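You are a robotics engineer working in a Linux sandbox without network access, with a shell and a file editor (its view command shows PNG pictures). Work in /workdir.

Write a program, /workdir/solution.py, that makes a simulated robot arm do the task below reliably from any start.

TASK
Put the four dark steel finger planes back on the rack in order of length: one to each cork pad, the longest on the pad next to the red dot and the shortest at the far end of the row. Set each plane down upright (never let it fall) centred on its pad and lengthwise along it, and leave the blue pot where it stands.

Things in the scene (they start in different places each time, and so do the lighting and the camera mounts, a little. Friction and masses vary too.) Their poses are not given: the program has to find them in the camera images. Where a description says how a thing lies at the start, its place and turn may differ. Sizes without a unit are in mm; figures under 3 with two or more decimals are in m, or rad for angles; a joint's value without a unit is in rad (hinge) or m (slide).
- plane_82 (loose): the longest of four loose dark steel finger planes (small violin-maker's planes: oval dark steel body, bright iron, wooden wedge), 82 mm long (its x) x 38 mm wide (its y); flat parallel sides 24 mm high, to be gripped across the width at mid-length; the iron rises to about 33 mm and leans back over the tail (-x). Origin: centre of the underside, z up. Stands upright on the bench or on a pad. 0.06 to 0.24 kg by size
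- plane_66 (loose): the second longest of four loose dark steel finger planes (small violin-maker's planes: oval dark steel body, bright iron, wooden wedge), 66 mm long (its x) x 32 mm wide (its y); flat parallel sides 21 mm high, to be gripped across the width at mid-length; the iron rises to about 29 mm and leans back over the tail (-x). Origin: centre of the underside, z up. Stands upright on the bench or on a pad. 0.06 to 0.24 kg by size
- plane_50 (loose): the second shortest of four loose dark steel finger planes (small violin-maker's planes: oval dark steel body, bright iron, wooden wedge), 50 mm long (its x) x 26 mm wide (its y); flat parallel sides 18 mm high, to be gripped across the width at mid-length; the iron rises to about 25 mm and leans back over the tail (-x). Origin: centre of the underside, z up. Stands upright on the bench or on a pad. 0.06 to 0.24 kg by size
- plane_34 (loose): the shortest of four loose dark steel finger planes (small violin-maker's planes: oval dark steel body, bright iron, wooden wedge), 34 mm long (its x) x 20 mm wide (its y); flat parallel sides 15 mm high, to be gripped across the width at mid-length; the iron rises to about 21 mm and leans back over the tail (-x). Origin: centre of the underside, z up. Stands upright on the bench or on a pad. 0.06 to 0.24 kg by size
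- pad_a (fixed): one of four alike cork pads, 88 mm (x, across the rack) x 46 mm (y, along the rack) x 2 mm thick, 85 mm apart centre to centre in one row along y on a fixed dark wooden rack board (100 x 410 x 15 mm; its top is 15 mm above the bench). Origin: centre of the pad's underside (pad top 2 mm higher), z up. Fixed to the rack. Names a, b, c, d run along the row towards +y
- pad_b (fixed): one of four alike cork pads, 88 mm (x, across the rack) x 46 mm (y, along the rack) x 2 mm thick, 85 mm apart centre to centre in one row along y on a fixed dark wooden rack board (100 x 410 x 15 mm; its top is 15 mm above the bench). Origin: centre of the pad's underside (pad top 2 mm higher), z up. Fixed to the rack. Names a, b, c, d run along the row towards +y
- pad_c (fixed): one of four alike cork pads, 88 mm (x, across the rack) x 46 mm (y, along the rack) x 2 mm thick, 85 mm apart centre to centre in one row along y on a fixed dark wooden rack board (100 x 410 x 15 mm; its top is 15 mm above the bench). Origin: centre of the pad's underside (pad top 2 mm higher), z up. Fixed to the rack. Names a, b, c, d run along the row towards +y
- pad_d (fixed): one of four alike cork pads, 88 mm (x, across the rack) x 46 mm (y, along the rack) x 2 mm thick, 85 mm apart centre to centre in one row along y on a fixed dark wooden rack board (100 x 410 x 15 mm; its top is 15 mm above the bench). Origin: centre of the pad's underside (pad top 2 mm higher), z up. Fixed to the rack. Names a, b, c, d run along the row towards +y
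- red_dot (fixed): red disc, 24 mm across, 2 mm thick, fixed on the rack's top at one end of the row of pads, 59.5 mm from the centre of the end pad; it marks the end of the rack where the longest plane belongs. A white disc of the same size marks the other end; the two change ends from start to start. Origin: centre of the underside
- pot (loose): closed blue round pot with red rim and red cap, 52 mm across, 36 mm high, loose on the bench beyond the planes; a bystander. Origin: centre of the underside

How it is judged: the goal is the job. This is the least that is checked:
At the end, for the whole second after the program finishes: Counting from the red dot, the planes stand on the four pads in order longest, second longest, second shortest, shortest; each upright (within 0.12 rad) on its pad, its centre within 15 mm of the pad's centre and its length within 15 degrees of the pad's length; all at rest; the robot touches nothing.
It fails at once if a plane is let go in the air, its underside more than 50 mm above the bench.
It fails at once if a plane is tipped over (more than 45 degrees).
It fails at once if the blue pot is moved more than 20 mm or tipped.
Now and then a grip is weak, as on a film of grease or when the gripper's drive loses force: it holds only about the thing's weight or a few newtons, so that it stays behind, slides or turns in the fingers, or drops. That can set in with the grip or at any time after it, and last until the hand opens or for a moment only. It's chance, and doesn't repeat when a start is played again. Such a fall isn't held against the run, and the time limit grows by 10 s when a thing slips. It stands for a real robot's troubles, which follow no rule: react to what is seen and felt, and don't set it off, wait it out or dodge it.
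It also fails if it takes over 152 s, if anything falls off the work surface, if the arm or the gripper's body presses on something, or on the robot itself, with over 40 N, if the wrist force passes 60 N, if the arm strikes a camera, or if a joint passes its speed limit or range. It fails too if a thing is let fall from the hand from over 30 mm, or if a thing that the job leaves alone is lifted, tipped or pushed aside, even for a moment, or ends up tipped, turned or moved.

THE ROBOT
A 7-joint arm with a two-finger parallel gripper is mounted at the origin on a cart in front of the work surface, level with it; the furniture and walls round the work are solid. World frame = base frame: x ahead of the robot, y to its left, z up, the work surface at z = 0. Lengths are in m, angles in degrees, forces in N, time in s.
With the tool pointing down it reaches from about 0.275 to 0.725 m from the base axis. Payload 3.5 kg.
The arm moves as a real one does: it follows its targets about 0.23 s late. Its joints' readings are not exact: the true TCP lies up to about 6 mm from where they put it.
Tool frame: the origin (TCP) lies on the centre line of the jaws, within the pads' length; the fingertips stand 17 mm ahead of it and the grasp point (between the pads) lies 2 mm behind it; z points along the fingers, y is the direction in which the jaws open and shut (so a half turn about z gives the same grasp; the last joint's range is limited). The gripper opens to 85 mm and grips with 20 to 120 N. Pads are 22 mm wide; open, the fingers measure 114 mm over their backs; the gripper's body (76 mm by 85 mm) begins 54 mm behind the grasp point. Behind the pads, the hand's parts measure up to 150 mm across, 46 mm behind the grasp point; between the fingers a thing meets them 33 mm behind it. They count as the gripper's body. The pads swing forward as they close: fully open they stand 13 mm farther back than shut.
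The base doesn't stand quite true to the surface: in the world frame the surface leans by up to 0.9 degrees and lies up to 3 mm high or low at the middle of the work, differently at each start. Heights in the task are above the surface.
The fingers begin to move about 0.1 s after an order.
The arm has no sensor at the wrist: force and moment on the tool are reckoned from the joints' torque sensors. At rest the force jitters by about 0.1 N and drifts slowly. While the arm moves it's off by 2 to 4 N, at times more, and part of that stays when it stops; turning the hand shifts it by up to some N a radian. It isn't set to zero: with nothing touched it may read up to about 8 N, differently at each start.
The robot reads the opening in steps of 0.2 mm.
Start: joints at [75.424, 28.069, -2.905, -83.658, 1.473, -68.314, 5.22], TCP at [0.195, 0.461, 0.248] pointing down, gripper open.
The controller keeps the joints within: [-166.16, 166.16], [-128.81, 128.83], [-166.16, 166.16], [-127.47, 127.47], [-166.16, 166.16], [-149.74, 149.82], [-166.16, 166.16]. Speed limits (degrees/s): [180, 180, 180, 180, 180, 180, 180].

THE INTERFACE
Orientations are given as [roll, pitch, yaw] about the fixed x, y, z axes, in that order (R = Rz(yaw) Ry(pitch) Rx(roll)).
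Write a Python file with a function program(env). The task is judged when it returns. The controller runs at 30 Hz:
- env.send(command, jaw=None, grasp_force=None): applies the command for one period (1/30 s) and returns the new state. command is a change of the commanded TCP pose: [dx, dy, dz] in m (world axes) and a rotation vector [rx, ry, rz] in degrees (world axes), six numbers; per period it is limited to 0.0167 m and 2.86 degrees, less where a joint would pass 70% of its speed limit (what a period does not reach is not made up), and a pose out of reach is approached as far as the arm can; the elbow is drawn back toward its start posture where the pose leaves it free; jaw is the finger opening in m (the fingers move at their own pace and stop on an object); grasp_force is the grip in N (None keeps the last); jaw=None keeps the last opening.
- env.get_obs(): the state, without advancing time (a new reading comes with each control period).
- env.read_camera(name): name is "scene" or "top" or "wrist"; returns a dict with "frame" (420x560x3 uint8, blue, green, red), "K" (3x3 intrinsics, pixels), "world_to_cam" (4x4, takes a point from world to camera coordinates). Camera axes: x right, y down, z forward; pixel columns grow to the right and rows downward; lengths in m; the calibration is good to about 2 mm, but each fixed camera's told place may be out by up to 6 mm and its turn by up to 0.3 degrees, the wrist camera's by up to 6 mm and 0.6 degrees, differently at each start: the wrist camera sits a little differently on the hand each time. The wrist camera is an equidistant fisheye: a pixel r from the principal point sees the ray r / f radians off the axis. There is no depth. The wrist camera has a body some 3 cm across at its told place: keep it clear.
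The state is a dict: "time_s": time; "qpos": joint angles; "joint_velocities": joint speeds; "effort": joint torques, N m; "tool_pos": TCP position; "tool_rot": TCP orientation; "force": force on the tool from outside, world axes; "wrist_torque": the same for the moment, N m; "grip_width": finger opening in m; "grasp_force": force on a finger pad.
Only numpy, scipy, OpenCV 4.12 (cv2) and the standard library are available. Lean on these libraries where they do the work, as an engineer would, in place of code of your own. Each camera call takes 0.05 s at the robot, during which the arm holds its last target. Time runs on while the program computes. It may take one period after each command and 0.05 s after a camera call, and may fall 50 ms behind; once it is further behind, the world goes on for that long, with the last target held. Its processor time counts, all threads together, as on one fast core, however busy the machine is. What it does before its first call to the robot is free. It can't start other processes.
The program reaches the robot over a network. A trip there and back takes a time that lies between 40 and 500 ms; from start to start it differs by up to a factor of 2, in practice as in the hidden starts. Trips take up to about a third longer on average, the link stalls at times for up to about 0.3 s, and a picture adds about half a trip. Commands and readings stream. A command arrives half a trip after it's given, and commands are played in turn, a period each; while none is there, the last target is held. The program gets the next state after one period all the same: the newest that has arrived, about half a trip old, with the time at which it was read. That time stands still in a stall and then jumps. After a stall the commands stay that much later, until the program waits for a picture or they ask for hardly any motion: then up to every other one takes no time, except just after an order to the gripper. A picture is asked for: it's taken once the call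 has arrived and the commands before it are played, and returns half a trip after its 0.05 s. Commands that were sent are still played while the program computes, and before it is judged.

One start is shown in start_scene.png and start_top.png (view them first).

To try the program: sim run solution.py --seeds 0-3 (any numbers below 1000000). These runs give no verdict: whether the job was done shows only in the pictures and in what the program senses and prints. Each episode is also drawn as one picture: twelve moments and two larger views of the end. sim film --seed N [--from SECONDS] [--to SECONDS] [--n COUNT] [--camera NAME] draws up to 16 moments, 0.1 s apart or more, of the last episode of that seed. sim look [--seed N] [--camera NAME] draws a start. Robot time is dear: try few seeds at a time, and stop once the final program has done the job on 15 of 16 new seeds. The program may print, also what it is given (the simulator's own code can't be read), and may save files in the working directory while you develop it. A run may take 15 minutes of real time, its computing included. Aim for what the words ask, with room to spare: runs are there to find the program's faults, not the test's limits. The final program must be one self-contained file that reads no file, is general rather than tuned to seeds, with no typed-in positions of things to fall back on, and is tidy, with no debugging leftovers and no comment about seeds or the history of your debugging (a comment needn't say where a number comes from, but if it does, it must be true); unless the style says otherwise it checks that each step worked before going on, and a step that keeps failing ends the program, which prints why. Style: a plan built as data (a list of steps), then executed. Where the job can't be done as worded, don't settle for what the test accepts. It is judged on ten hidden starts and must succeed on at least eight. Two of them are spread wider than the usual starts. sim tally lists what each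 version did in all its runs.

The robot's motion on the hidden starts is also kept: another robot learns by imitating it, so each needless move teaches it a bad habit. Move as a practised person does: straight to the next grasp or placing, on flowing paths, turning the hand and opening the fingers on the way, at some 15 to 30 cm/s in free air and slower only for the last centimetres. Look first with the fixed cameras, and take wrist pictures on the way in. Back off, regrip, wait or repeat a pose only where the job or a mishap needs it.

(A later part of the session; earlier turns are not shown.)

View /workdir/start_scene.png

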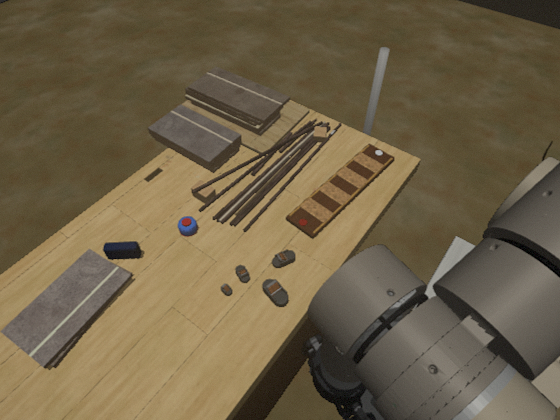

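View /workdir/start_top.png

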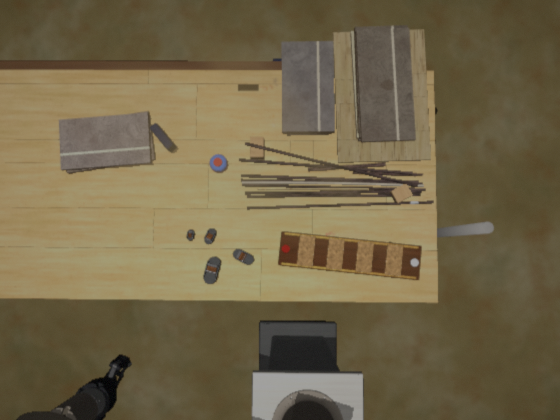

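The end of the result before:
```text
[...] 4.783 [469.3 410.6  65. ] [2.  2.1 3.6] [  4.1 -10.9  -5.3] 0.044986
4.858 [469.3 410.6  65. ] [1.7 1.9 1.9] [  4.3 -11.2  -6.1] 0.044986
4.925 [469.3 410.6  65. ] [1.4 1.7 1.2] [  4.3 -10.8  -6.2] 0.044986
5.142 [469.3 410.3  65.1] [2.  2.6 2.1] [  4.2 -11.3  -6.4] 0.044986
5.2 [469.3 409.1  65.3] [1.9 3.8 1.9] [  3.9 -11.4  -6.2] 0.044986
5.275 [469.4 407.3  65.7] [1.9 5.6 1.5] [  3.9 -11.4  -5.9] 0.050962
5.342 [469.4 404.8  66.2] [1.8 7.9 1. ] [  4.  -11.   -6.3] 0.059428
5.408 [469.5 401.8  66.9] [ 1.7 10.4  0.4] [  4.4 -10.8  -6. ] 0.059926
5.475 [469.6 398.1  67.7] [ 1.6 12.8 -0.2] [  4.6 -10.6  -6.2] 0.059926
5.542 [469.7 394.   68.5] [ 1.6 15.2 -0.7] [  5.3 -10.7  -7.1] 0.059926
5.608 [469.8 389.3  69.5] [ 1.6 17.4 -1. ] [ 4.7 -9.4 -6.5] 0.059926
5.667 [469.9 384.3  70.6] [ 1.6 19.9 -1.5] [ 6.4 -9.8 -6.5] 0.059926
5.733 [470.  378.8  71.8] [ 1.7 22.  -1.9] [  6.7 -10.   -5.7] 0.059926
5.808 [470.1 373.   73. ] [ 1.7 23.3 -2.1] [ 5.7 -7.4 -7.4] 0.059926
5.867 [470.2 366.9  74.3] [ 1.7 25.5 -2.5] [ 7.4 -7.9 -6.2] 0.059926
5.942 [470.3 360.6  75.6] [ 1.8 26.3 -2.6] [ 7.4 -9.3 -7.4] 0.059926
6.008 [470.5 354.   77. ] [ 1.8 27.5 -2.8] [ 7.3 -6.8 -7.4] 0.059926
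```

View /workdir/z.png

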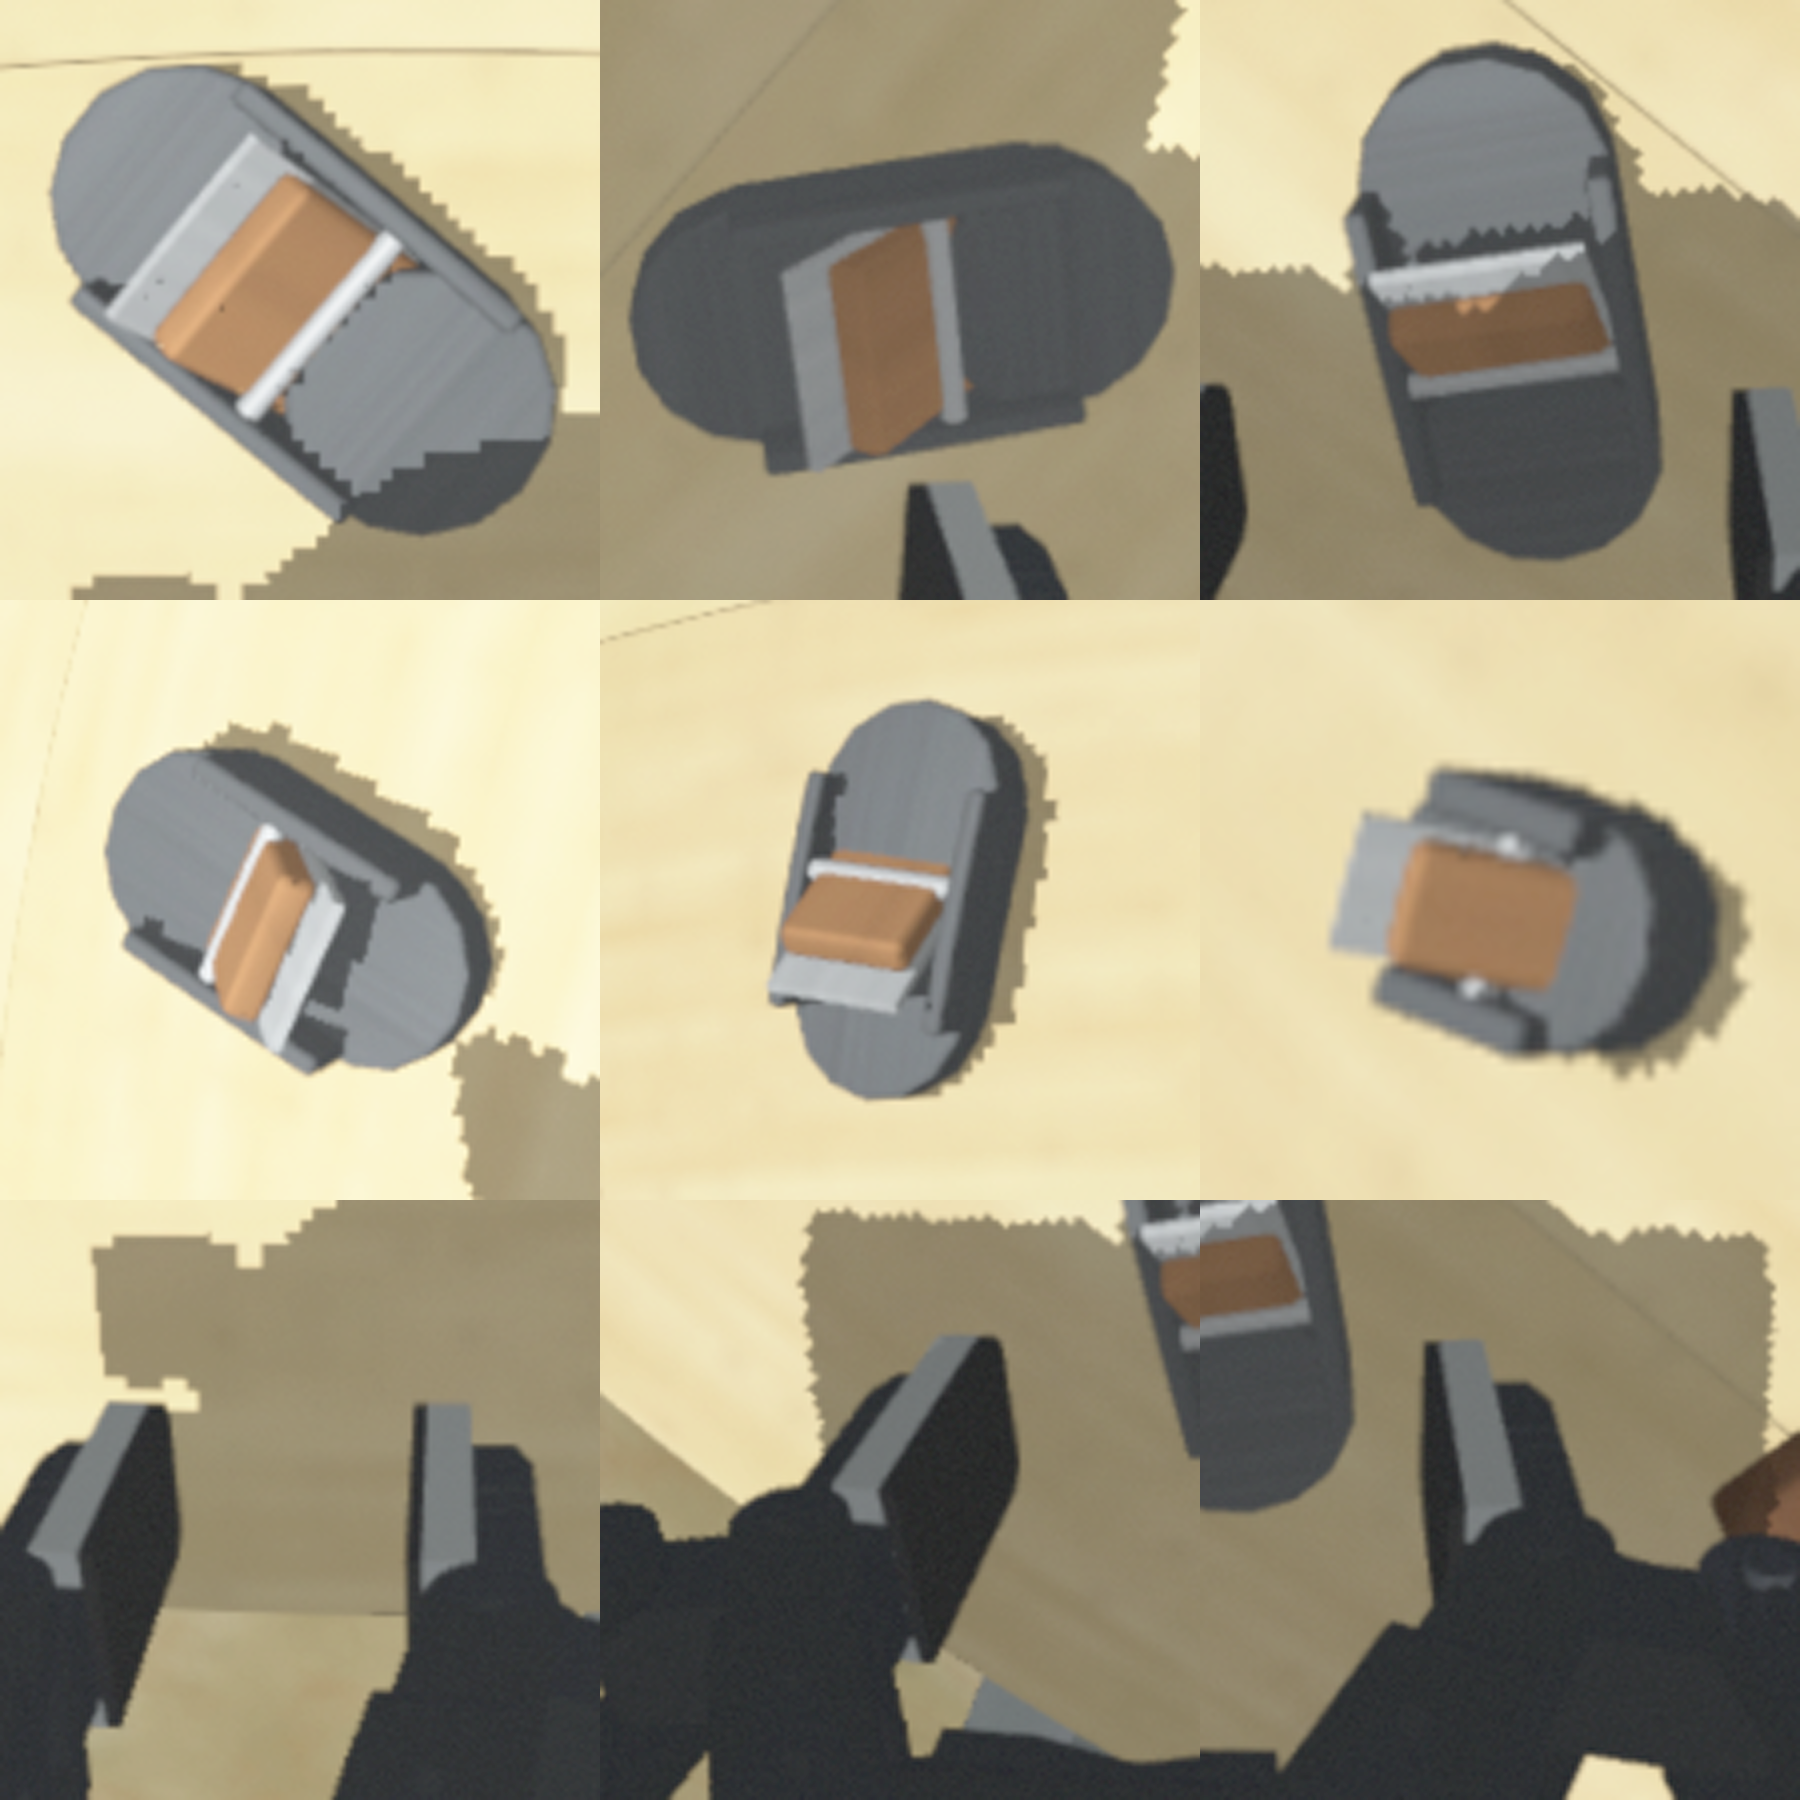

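```bash
cd /workdir; cat > vis.py <<'E'
import itertools
from dataclasses import dataclass

import cv2
import numpy as np
from scipy.optimize import least_squares
from scipy.spatial.transform import Rotation

cv2.setNumThreads(1)
MM = 1e-3

# ---------------------------------------------------------------- geometry
# A pose is [x, y, z, roll, pitch, yaw] in m and rad.

RACK_HALF = np.array([50, 205]) * MM
PAD_TOP = 17 * MM
PAD_Y = np.array([127.5, 42.5, -42.5, -127.5]) * MM   # rack frame: the red dot is at +y
DOT_Y = 187 * MM
INLAY_X = 42 * MM
POT_RADIUS, POT_HEIGHT = 26 * MM, 36 * MM
FINGER_HALF_WIDTH, FINGER_PAD, FINGER_THICKNESS = 11 * MM, 7.5 * MM, 15 * MM
SOLE, CHEEK, CT = 0.55, 0.6, 3*MM


def matrix(pose):
    m = np.eye(4)
    m[:3, :3] = Rotation.from_euler("xyz", pose[3:]).as_matrix()
    m[:3, 3] = pose[:3]
    return m


def pose_of(m):
    return np.r_[m[:3, 3], Rotation.from_matrix(m[:3, :3]).as_euler("xyz")]


def apply(m, points):
    return points @ m[:3, :3].T + m[:3, 3]


def box(xs, ys, zs):
    return np.array(list(itertools.product(xs, ys, zs)), float)


def fingertip(opening):
    """How far the fingertips stand ahead of the TCP: the pads swing on 57.5 mm links."""
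    return np.sqrt((57.5 * MM) ** 2 - (opening / 2 - 5.6 * MM) ** 2) - 40.2 * MM


def finger_pads(opening, margin=0.0):
    x, tip = FINGER_HALF_WIDTH + margin, fingertip(opening)
    ys = np.array([opening / 2 - margin, opening / 2 + FINGER_PAD + margin])
    return [box((-x, x), side * ys, (tip - 37 * MM, tip + margin)) for side in (-1, 1)]


def hand_hulls(opening, margin):
    """Convex pieces, in the tool frame, that cover what the hand hides from the wrist camera."""
    tip, half = fingertip(opening), opening / 2
    link = np.vstack([box((-10 * MM, 10 * MM), (half + 4 * MM, half + 19 * MM), [tip - 5 * MM]),
                      box((-20 * MM, 20 * MM), (half + 4 * MM, half + 55 * MM), [tip - 38 * MM]),
                      box((-20 * MM, 20 * MM), (6 * MM, 75 * MM), [-75 * MM])])
    palm = box((-38 * MM, 30 * MM), (-45 * MM, 45 * MM), (-75 * MM, -54 * MM))
    return finger_pads(opening, margin) + [link, link * [1, -1, 1], palm]


@dataclass
class Plane:
    name: str
    length: float
    width: float
    side: float
    height: float
    pose: np.ndarray = None

    def parts(self):
        """The sole and the two cheeks as convex pieces; both ends are alike."""
        r, a = self.width / 2, np.linspace(-np.pi / 2, np.pi / 2, 11)
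        nose = np.c_[self.length / 2 - r + r * np.cos(a), r * np.sin(a)]
        rim = np.vstack([nose, -nose])
        sole = np.vstack([np.c_[rim, np.full(len(rim), z)] for z in (0, SOLE * self.side)])
        x = CHEEK * self.length / 2
        return [sole] + [box((-x, x), (s * (r - CT), s * r), (SOLE * self.side, self.side)) for s in (-1, 1)]

    def iron(self):
        """Room that the iron and wedge may take, whichever way round the plane stands."""
        x, y = 0.6 * self.side, self.width / 2 - 4 * MM
        return box((-x, x), (-y, y), (self.side, self.height))


def make_planes():
    sizes = [(82, 38, 24, 33), (66, 32, 21, 29), (50, 26, 18, 25), (34, 20, 15, 21)]
    return [Plane(f"plane_{s[0]}", *(np.array(s) * MM)) for s in sizes]


# ---------------------------------------------------------------- pictures

class View:
    """A picture with its camera; for the wrist camera also the hand's pose and opening."""

    def __init__(self, shot, mount=None, opening=None):
        self.image = shot["frame"].astype(np.float32)
        self.focal, self.centre = np.diag(shot["K"])[:2], shot["K"][:2, 2]
        self.to_cam = np.array(shot["world_to_cam"], float)
        self.fisheye, self.opening = mount is not None, opening
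        if self.fisheye:
            self.tool = np.linalg.inv(mount @ self.to_cam)
        # Colour ratios are the same in light and in shade.
        b, g, r = cv2.split(cv2.log(self.image + 4))
        self.steel = np.where(self.image[..., 2] > 250, np.minimum(b - r, -0.4), b - r)
        self.red = r - g

    def project(self, points, frame=np.eye(4)):
        p = apply(self.to_cam @ frame, points)
        if self.fisheye:
            r = np.hypot(p[..., :1], p[..., 1:2]) + 1e-12
            return p[..., :2] / r * np.arctan2(r, p[..., 2:]) * self.focal + self.centre
        return p[..., :2] / p[..., 2:] * self.focal + self.centre

    def flat(self, points, frame):
        """Pinhole coordinates, in which straight lines stay straight."""
        p = apply(self.to_cam @ frame, points)
        return (p[:, :2] / np.maximum(p[:, 2:], 0.01)).astype(np.float32)

    def hidden(self, points, frame, covers):
        """Which points lie within the outline of any (vertices, frame) cover."""
        p, hit = self.flat(points, frame), np.zeros(len(points), bool)
        for vertices, at in covers:
            hull = cv2.convexHull(self.flat(vertices, at))[:, 0]
            e, d = np.roll(hull, -1, 0) - hull, p[:, None] - hull
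            hit |= (e[:, 0] * d[..., 1] - e[:, 1] * d[..., 0] > 0).all(1)
        return hit

    def hand(self, margin=1.2 * MM):
        return [(h, self.tool) for h in hand_hulls(self.opening, margin)] if self.fisheye else []

    def inside(self, uv, border=5):
        return ((uv > border) & (uv < np.array(self.red.shape[::-1]) - 1 - border)).all(-1)


def sample(image, uv):
    return cv2.remap(image, uv.astype(np.float32), None, cv2.INTER_LINEAR, borderMode=cv2.BORDER_REPLICATE)


def silhouette(view, parts, frame, spacing):
    """Points on the outline of a union of convex parts, with the outline's direction."""
    points, tangents = [], []
    for part in parts:
        ring = part[cv2.convexHull(view.flat(part, frame), returnPoints=False)[:, 0]]
        edge = np.roll(ring, -1, 0) - ring
        size = np.linalg.norm(edge, axis=1)
        ends = np.cumsum(size)
        s = np.arange(spacing / 2, ends[-1], spacing)
        i = np.searchsorted(ends, s)
        t = edge[i] / size[i, None]
        p = ring[i] + t * (s - ends[i] + size[i])[:, None]
        keep = ~view.hidden(p, frame, [(other, frame) for other in parts if other is not part])
        points.append(p[keep])
        tangents.append(t[keep])
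    return np.vstack(points), np.vstack(tangents)


def image_edges(view, outline, frame, covers):
    """The visible outline points: model point, pixel and outward normal."""
    points, tangents = outline(frame)
    uv = view.project(points, frame)
    t = view.project(points + 0.5 * MM * tangents, frame) - uv
    normal = np.c_[t[:, 1], -t[:, 0]] / (np.linalg.norm(t, axis=1, keepdims=True) + 1e-9)
    keep = view.inside(uv) & ~view.hidden(points, frame, covers)
    return points[keep], uv[keep], normal[keep]


def find_edges(view, feature, uv, normal, reach):
    """Distance along each normal to where the feature falls, and whether it falls enough."""
    t = np.arange(-reach - 1, reach + 2)
    profile = sample(feature, uv[:, None] + t[:, None] * normal[:, None])
    fall = np.minimum(profile[:, :-2] - profile[:, 2:], 0.4) * (1 - 0.4 * (t[1:-1] / reach) ** 2)
    offset = t[1:-1][fall.argmax(1)].astype(float)
    s = np.linspace(-2, 2, 9)
    for _ in range(2):   # a pixel's share of the inner colour gives the edge to a fraction of a pixel
        colour = sample(view.image, uv[:, None] + (offset[:, None] + s)[..., None] * normal[:, None])
        step = colour[:, 0] - colour[:, -1]
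        share = np.einsum("nsc,nc->ns", colour - colour[:, -1:], step) / ((step ** 2).sum(1)[:, None] + 1e-6)
        offset += 0.5 * (share.clip(0, 1).sum(1) - 4.5)
    return offset, fall.max(1) > 0.07


@dataclass
class Fit:
    pose: np.ndarray
    sigma: np.ndarray
    quality: float   # share of the visible outline that was found within a pixel
    count: int


def fit_outline(view, feature, outline, pose, prior, sigma, covers, parent=np.eye(4), reaches=(5, 3, 2)):
    """Refine a pose until the model's outline lies on the picture's edges; sigma 0 fixes a coordinate."""
    pose, sigma = np.array(pose, float), np.array(sigma, float)
    free = sigma > 0
    for reach in reaches:
        points, uv, normal = image_edges(view, outline, parent @ matrix(pose), covers)
        if len(points) < 10:
            return Fit(pose, sigma, 0.0, 0)
        offset, found = find_edges(view, feature, uv, normal, reach)
        wanted = (uv * normal).sum(1) + offset

        def misses(x):
            pose[free] = x
            return ((view.project(points, parent @ matrix(pose)) * normal).sum(1) - wanted)[found]

        def residuals(x):
            r = misses(x) / (0.2 * reach)
            return np.r_[np.sign(r) * np.sqrt(np.log1p(r * r)), (x - prior[free]) / sigma[free]]

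        result = least_squares(residuals, pose[free], method="lm", x_scale=sigma[free], ftol=1e-3, max_nfev=60)
        count = int((np.abs(misses(result.x)) < 1).sum())
    spread = np.zeros(6)
    spread[free] = np.sqrt(np.diag(np.linalg.pinv(result.jac.T @ result.jac)))
    return Fit(pose, spread, count / len(points), count)


def search_outline(view, feature, outline, poses, span, covers, parent=np.eye(4)):
    """The best of several poses, each also slid in its x and y by up to span."""
    best = (-1.0, poses[0])
    for pose in poses:
        frame = parent @ matrix(pose)
        points, uv, normal = image_edges(view, outline, frame, covers)
        if len(points) < 10:
            continue
        pick = slice(None, None, len(points) // 60 + 1)
        points, uv, normal = points[pick], uv[pick], normal[pick]
        slopes = np.stack([view.project(points + MM * frame[:3, :3].T @ parent[:3, i], frame) - uv for i in (0, 1)]) / MM
        step = 3 / np.median(np.linalg.norm(slopes, axis=2))
        grid = np.arange(-int(span / step), int(span / step) + 1) * step
        shifts = np.stack(np.meshgrid(grid, grid), -1).reshape(-1, 2)
        moved = uv + np.tensordot(shifts, slopes, 1)
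        score = (sample(feature, moved - 2.5 * normal) - sample(feature, moved + 2.5 * normal)).clip(-0.25, 0.25).mean(1)
        if score.max() > best[0]:
            best = (score.max(), pose + np.r_[shifts[score.argmax()], 0, 0, 0, 0])
    return best[1]


def rack_outline(_frame=None):
    """Edges on the rack, each running with its redder side to the left as seen from above."""
    points, tangents = [], []
    for side in (-1, 1):
        for y in PAD_Y:
            for x in np.linspace(-36 * MM, 36 * MM, 13):
                points.append([x, y + side * 23 * MM, PAD_TOP - MM])
                tangents.append([-side, 0, 0])
        for y in np.add.outer(np.arange(-2, 3) * 85 * MM, np.linspace(-14 * MM, 14 * MM, 7)).ravel():
            points.append([side * INLAY_X, y, PAD_TOP - 2 * MM])
            tangents.append([0, -side, 0])
        for a in np.linspace(0, 2 * np.pi, 16, endpoint=False):
            points.append([12 * MM * np.cos(a), side * DOT_Y + 12 * MM * np.sin(a), PAD_TOP - MM])
            tangents.append([side * np.sin(a), -side * np.cos(a), 0])
    return np.array(points), np.array(tangents, float)
E
cat > an2.py <<'E'
import pickle,time
from vis import *
import vis
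np.set_printoptions(suppress=True,linewidth=160,precision=2)
log,pics=pickle.load(open('data/p1.pkl','rb'))
o=pics[1]['o'];mount=np.linalg.inv(pics[1]['c']['world_to_cam']@matrix(np.r_[o['tool_pos'],np.radians(o['tool_rot'])]))
def draw(v,im,uv,n=None,col=(0,255,0),k=3):
    for i,p in enumerate(uv):
        q=((p+.5)*k-.5)
        cv2.circle(im,tuple(np.round(q).astype(int)),1,col,-1)
        if n is not None: cv2.line(im,tuple(np.round(q).astype(int)),tuple(np.round(q+n[i]*6).astype(int)),col,1)
def big(v,k=3): return cv2.resize(((v.image/255)**.6*255).astype('u1'),None,fx=k,fy=k,interpolation=cv2.INTER_CUBIC)
def fingers(v):
    tip=fingertip(v.opening)
    def outline(frame):
        p,t=silhouette(v,finger_pads(v.opening),frame,1*MM)
        keep=(p[:,2]>tip-6*MM)|((np.abs(p[:,1])<v.opening/2+MM)&(p[:,2]>tip-25*MM))
        return p[keep],t[keep]
    z=np.zeros(6)
    p=search_outline(v,v.steel,outline,[z+[0,0,d,0,0,0] for d in (-4*MM,0,4*MM)],9*MM,[],v.tool)
    return fit_outline(v,v.steel,outline,p,z,[5*MM]*3+[0,0,0.01],[],v.tool),outline
if __name__=='__main__':
  ims=[]
  for p in pics[1:]:
    t=time.process_time();v=View(p['c'],mount,p['o']['grip_width']);t1=time.process_time()
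    f,ol=fingers(v);print(p['tag'],round(v.opening,3),f.pose*1e3,f.sigma*1e3,f.quality,round(t1-t,3),round(time.process_time()-t1,3))
    im=big(v,2);_,uv,n=image_edges(v,ol,v.tool@matrix(f.pose),[]);draw(v,im,uv,n,k=2)
    for h,_ in v.hand():
        pts,_t=silhouette(v,[h],v.tool@matrix(f.pose),2*MM);draw(v,im,v.project(pts,v.tool@matrix(f.pose)),col=(0,0,255),k=2)
    ims.append(im[440:,100:900])
  cv2.imwrite('z.png',np.vstack([np.hstack([ims[0],ims[2]]),np.hstack([ims[6],ims[7]]),np.hstack([ims[8],ims[12]])]))
E
python3 an2.py
```

View /workdir/z.png

```text
start 0.085 [-3.85  2.22 -4.41  0.    0.    5.42] [0.08 0.04 0.12 0.   0.   1.38] 0.675 0.006 0.011
moving 0.045 [-3.73  2.32 -5.38  0.    0.   13.39] [0.1  0.04 0.19 0.   0.   2.19] 0.7833333333333333 0.003 0.01
B 0.045 [ -4.81   2.17  -4.63   0.     0.   -10.7 ] [0.1  0.03 0.17 0.   0.   2.01] 0.7 0.004 0.009
Blow 0.045 [-3.96  2.18 -5.06  0.    0.   11.22] [0.11 0.04 0.2  0.   0.   2.27] 0.7833333333333333 0.003 0.014
moving 0.06 [-3.95  2.19 -4.7   0.    0.   10.61] [0.1  0.04 0.16 0.   0.   1.82] 0.8016528925619835 0.004 0.01
A 0.06 [-4.04  2.19 -4.55  0.    0.   10.29] [0.1  0.04 0.16 0.   0.   1.83] 0.8099173553719008 0.003 0.011
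Alow 0.06 [-4.1   2.18 -4.49  0.    0.   10.39] [0.1  0.04 0.16 0.   0.   1.82] 0.7933884297520661 0.004 0.01
Aside 0.085 [-4.26  2.06 -4.04  0.    0.    8.94] [0.07 0.04 0.11 0.   0.   1.25] 0.6416666666666667 0.004 0.013
Aside2 0.03 [-5.29  1.72 -2.65  0.    0.   17.47] [0.18 0.06 0.36 0.   0.   2.35] 0.8383838383838383 0.007 0.01
moving 0.05 [-3.95  2.25 -4.85  0.    0.   13.04] [0.1  0.04 0.19 0.   0.   2.12] 0.8083333333333333 0.004 0.011
P 0.05 [-3.95  2.25 -4.81  0.    0.   13.33] [0.11 0.05 0.19 0.   0.   2.13] 0.7916666666666666 0.005 0.011
moving 0.02 [-6.01  1.45 -1.43  0.    0.   19.01] [0.25 0.08 0.51 0.   0.   2.54] 0.6859504132231405 0.005 0.009
Q 0.02 [-5.91  1.52 -1.86  0.    0.   16.24] [0.24 0.08 0.48 0.   0.   2.45] 0.7355371900826446 0.006 0.011
Qlow 0.0 [-5.16  7.49 -3.72  0.    0.   -7.13] [0.98 0.14 2.02 0.   0.   7.25] 0.6122448979591837 0.005 0.01
touch -0.0 [-5.33  7.52 -3.44  0.    0.   -4.94] [0.97 0.14 2.01 0.   0.   7.23] 0.6122448979591837 0.006 0.009
```

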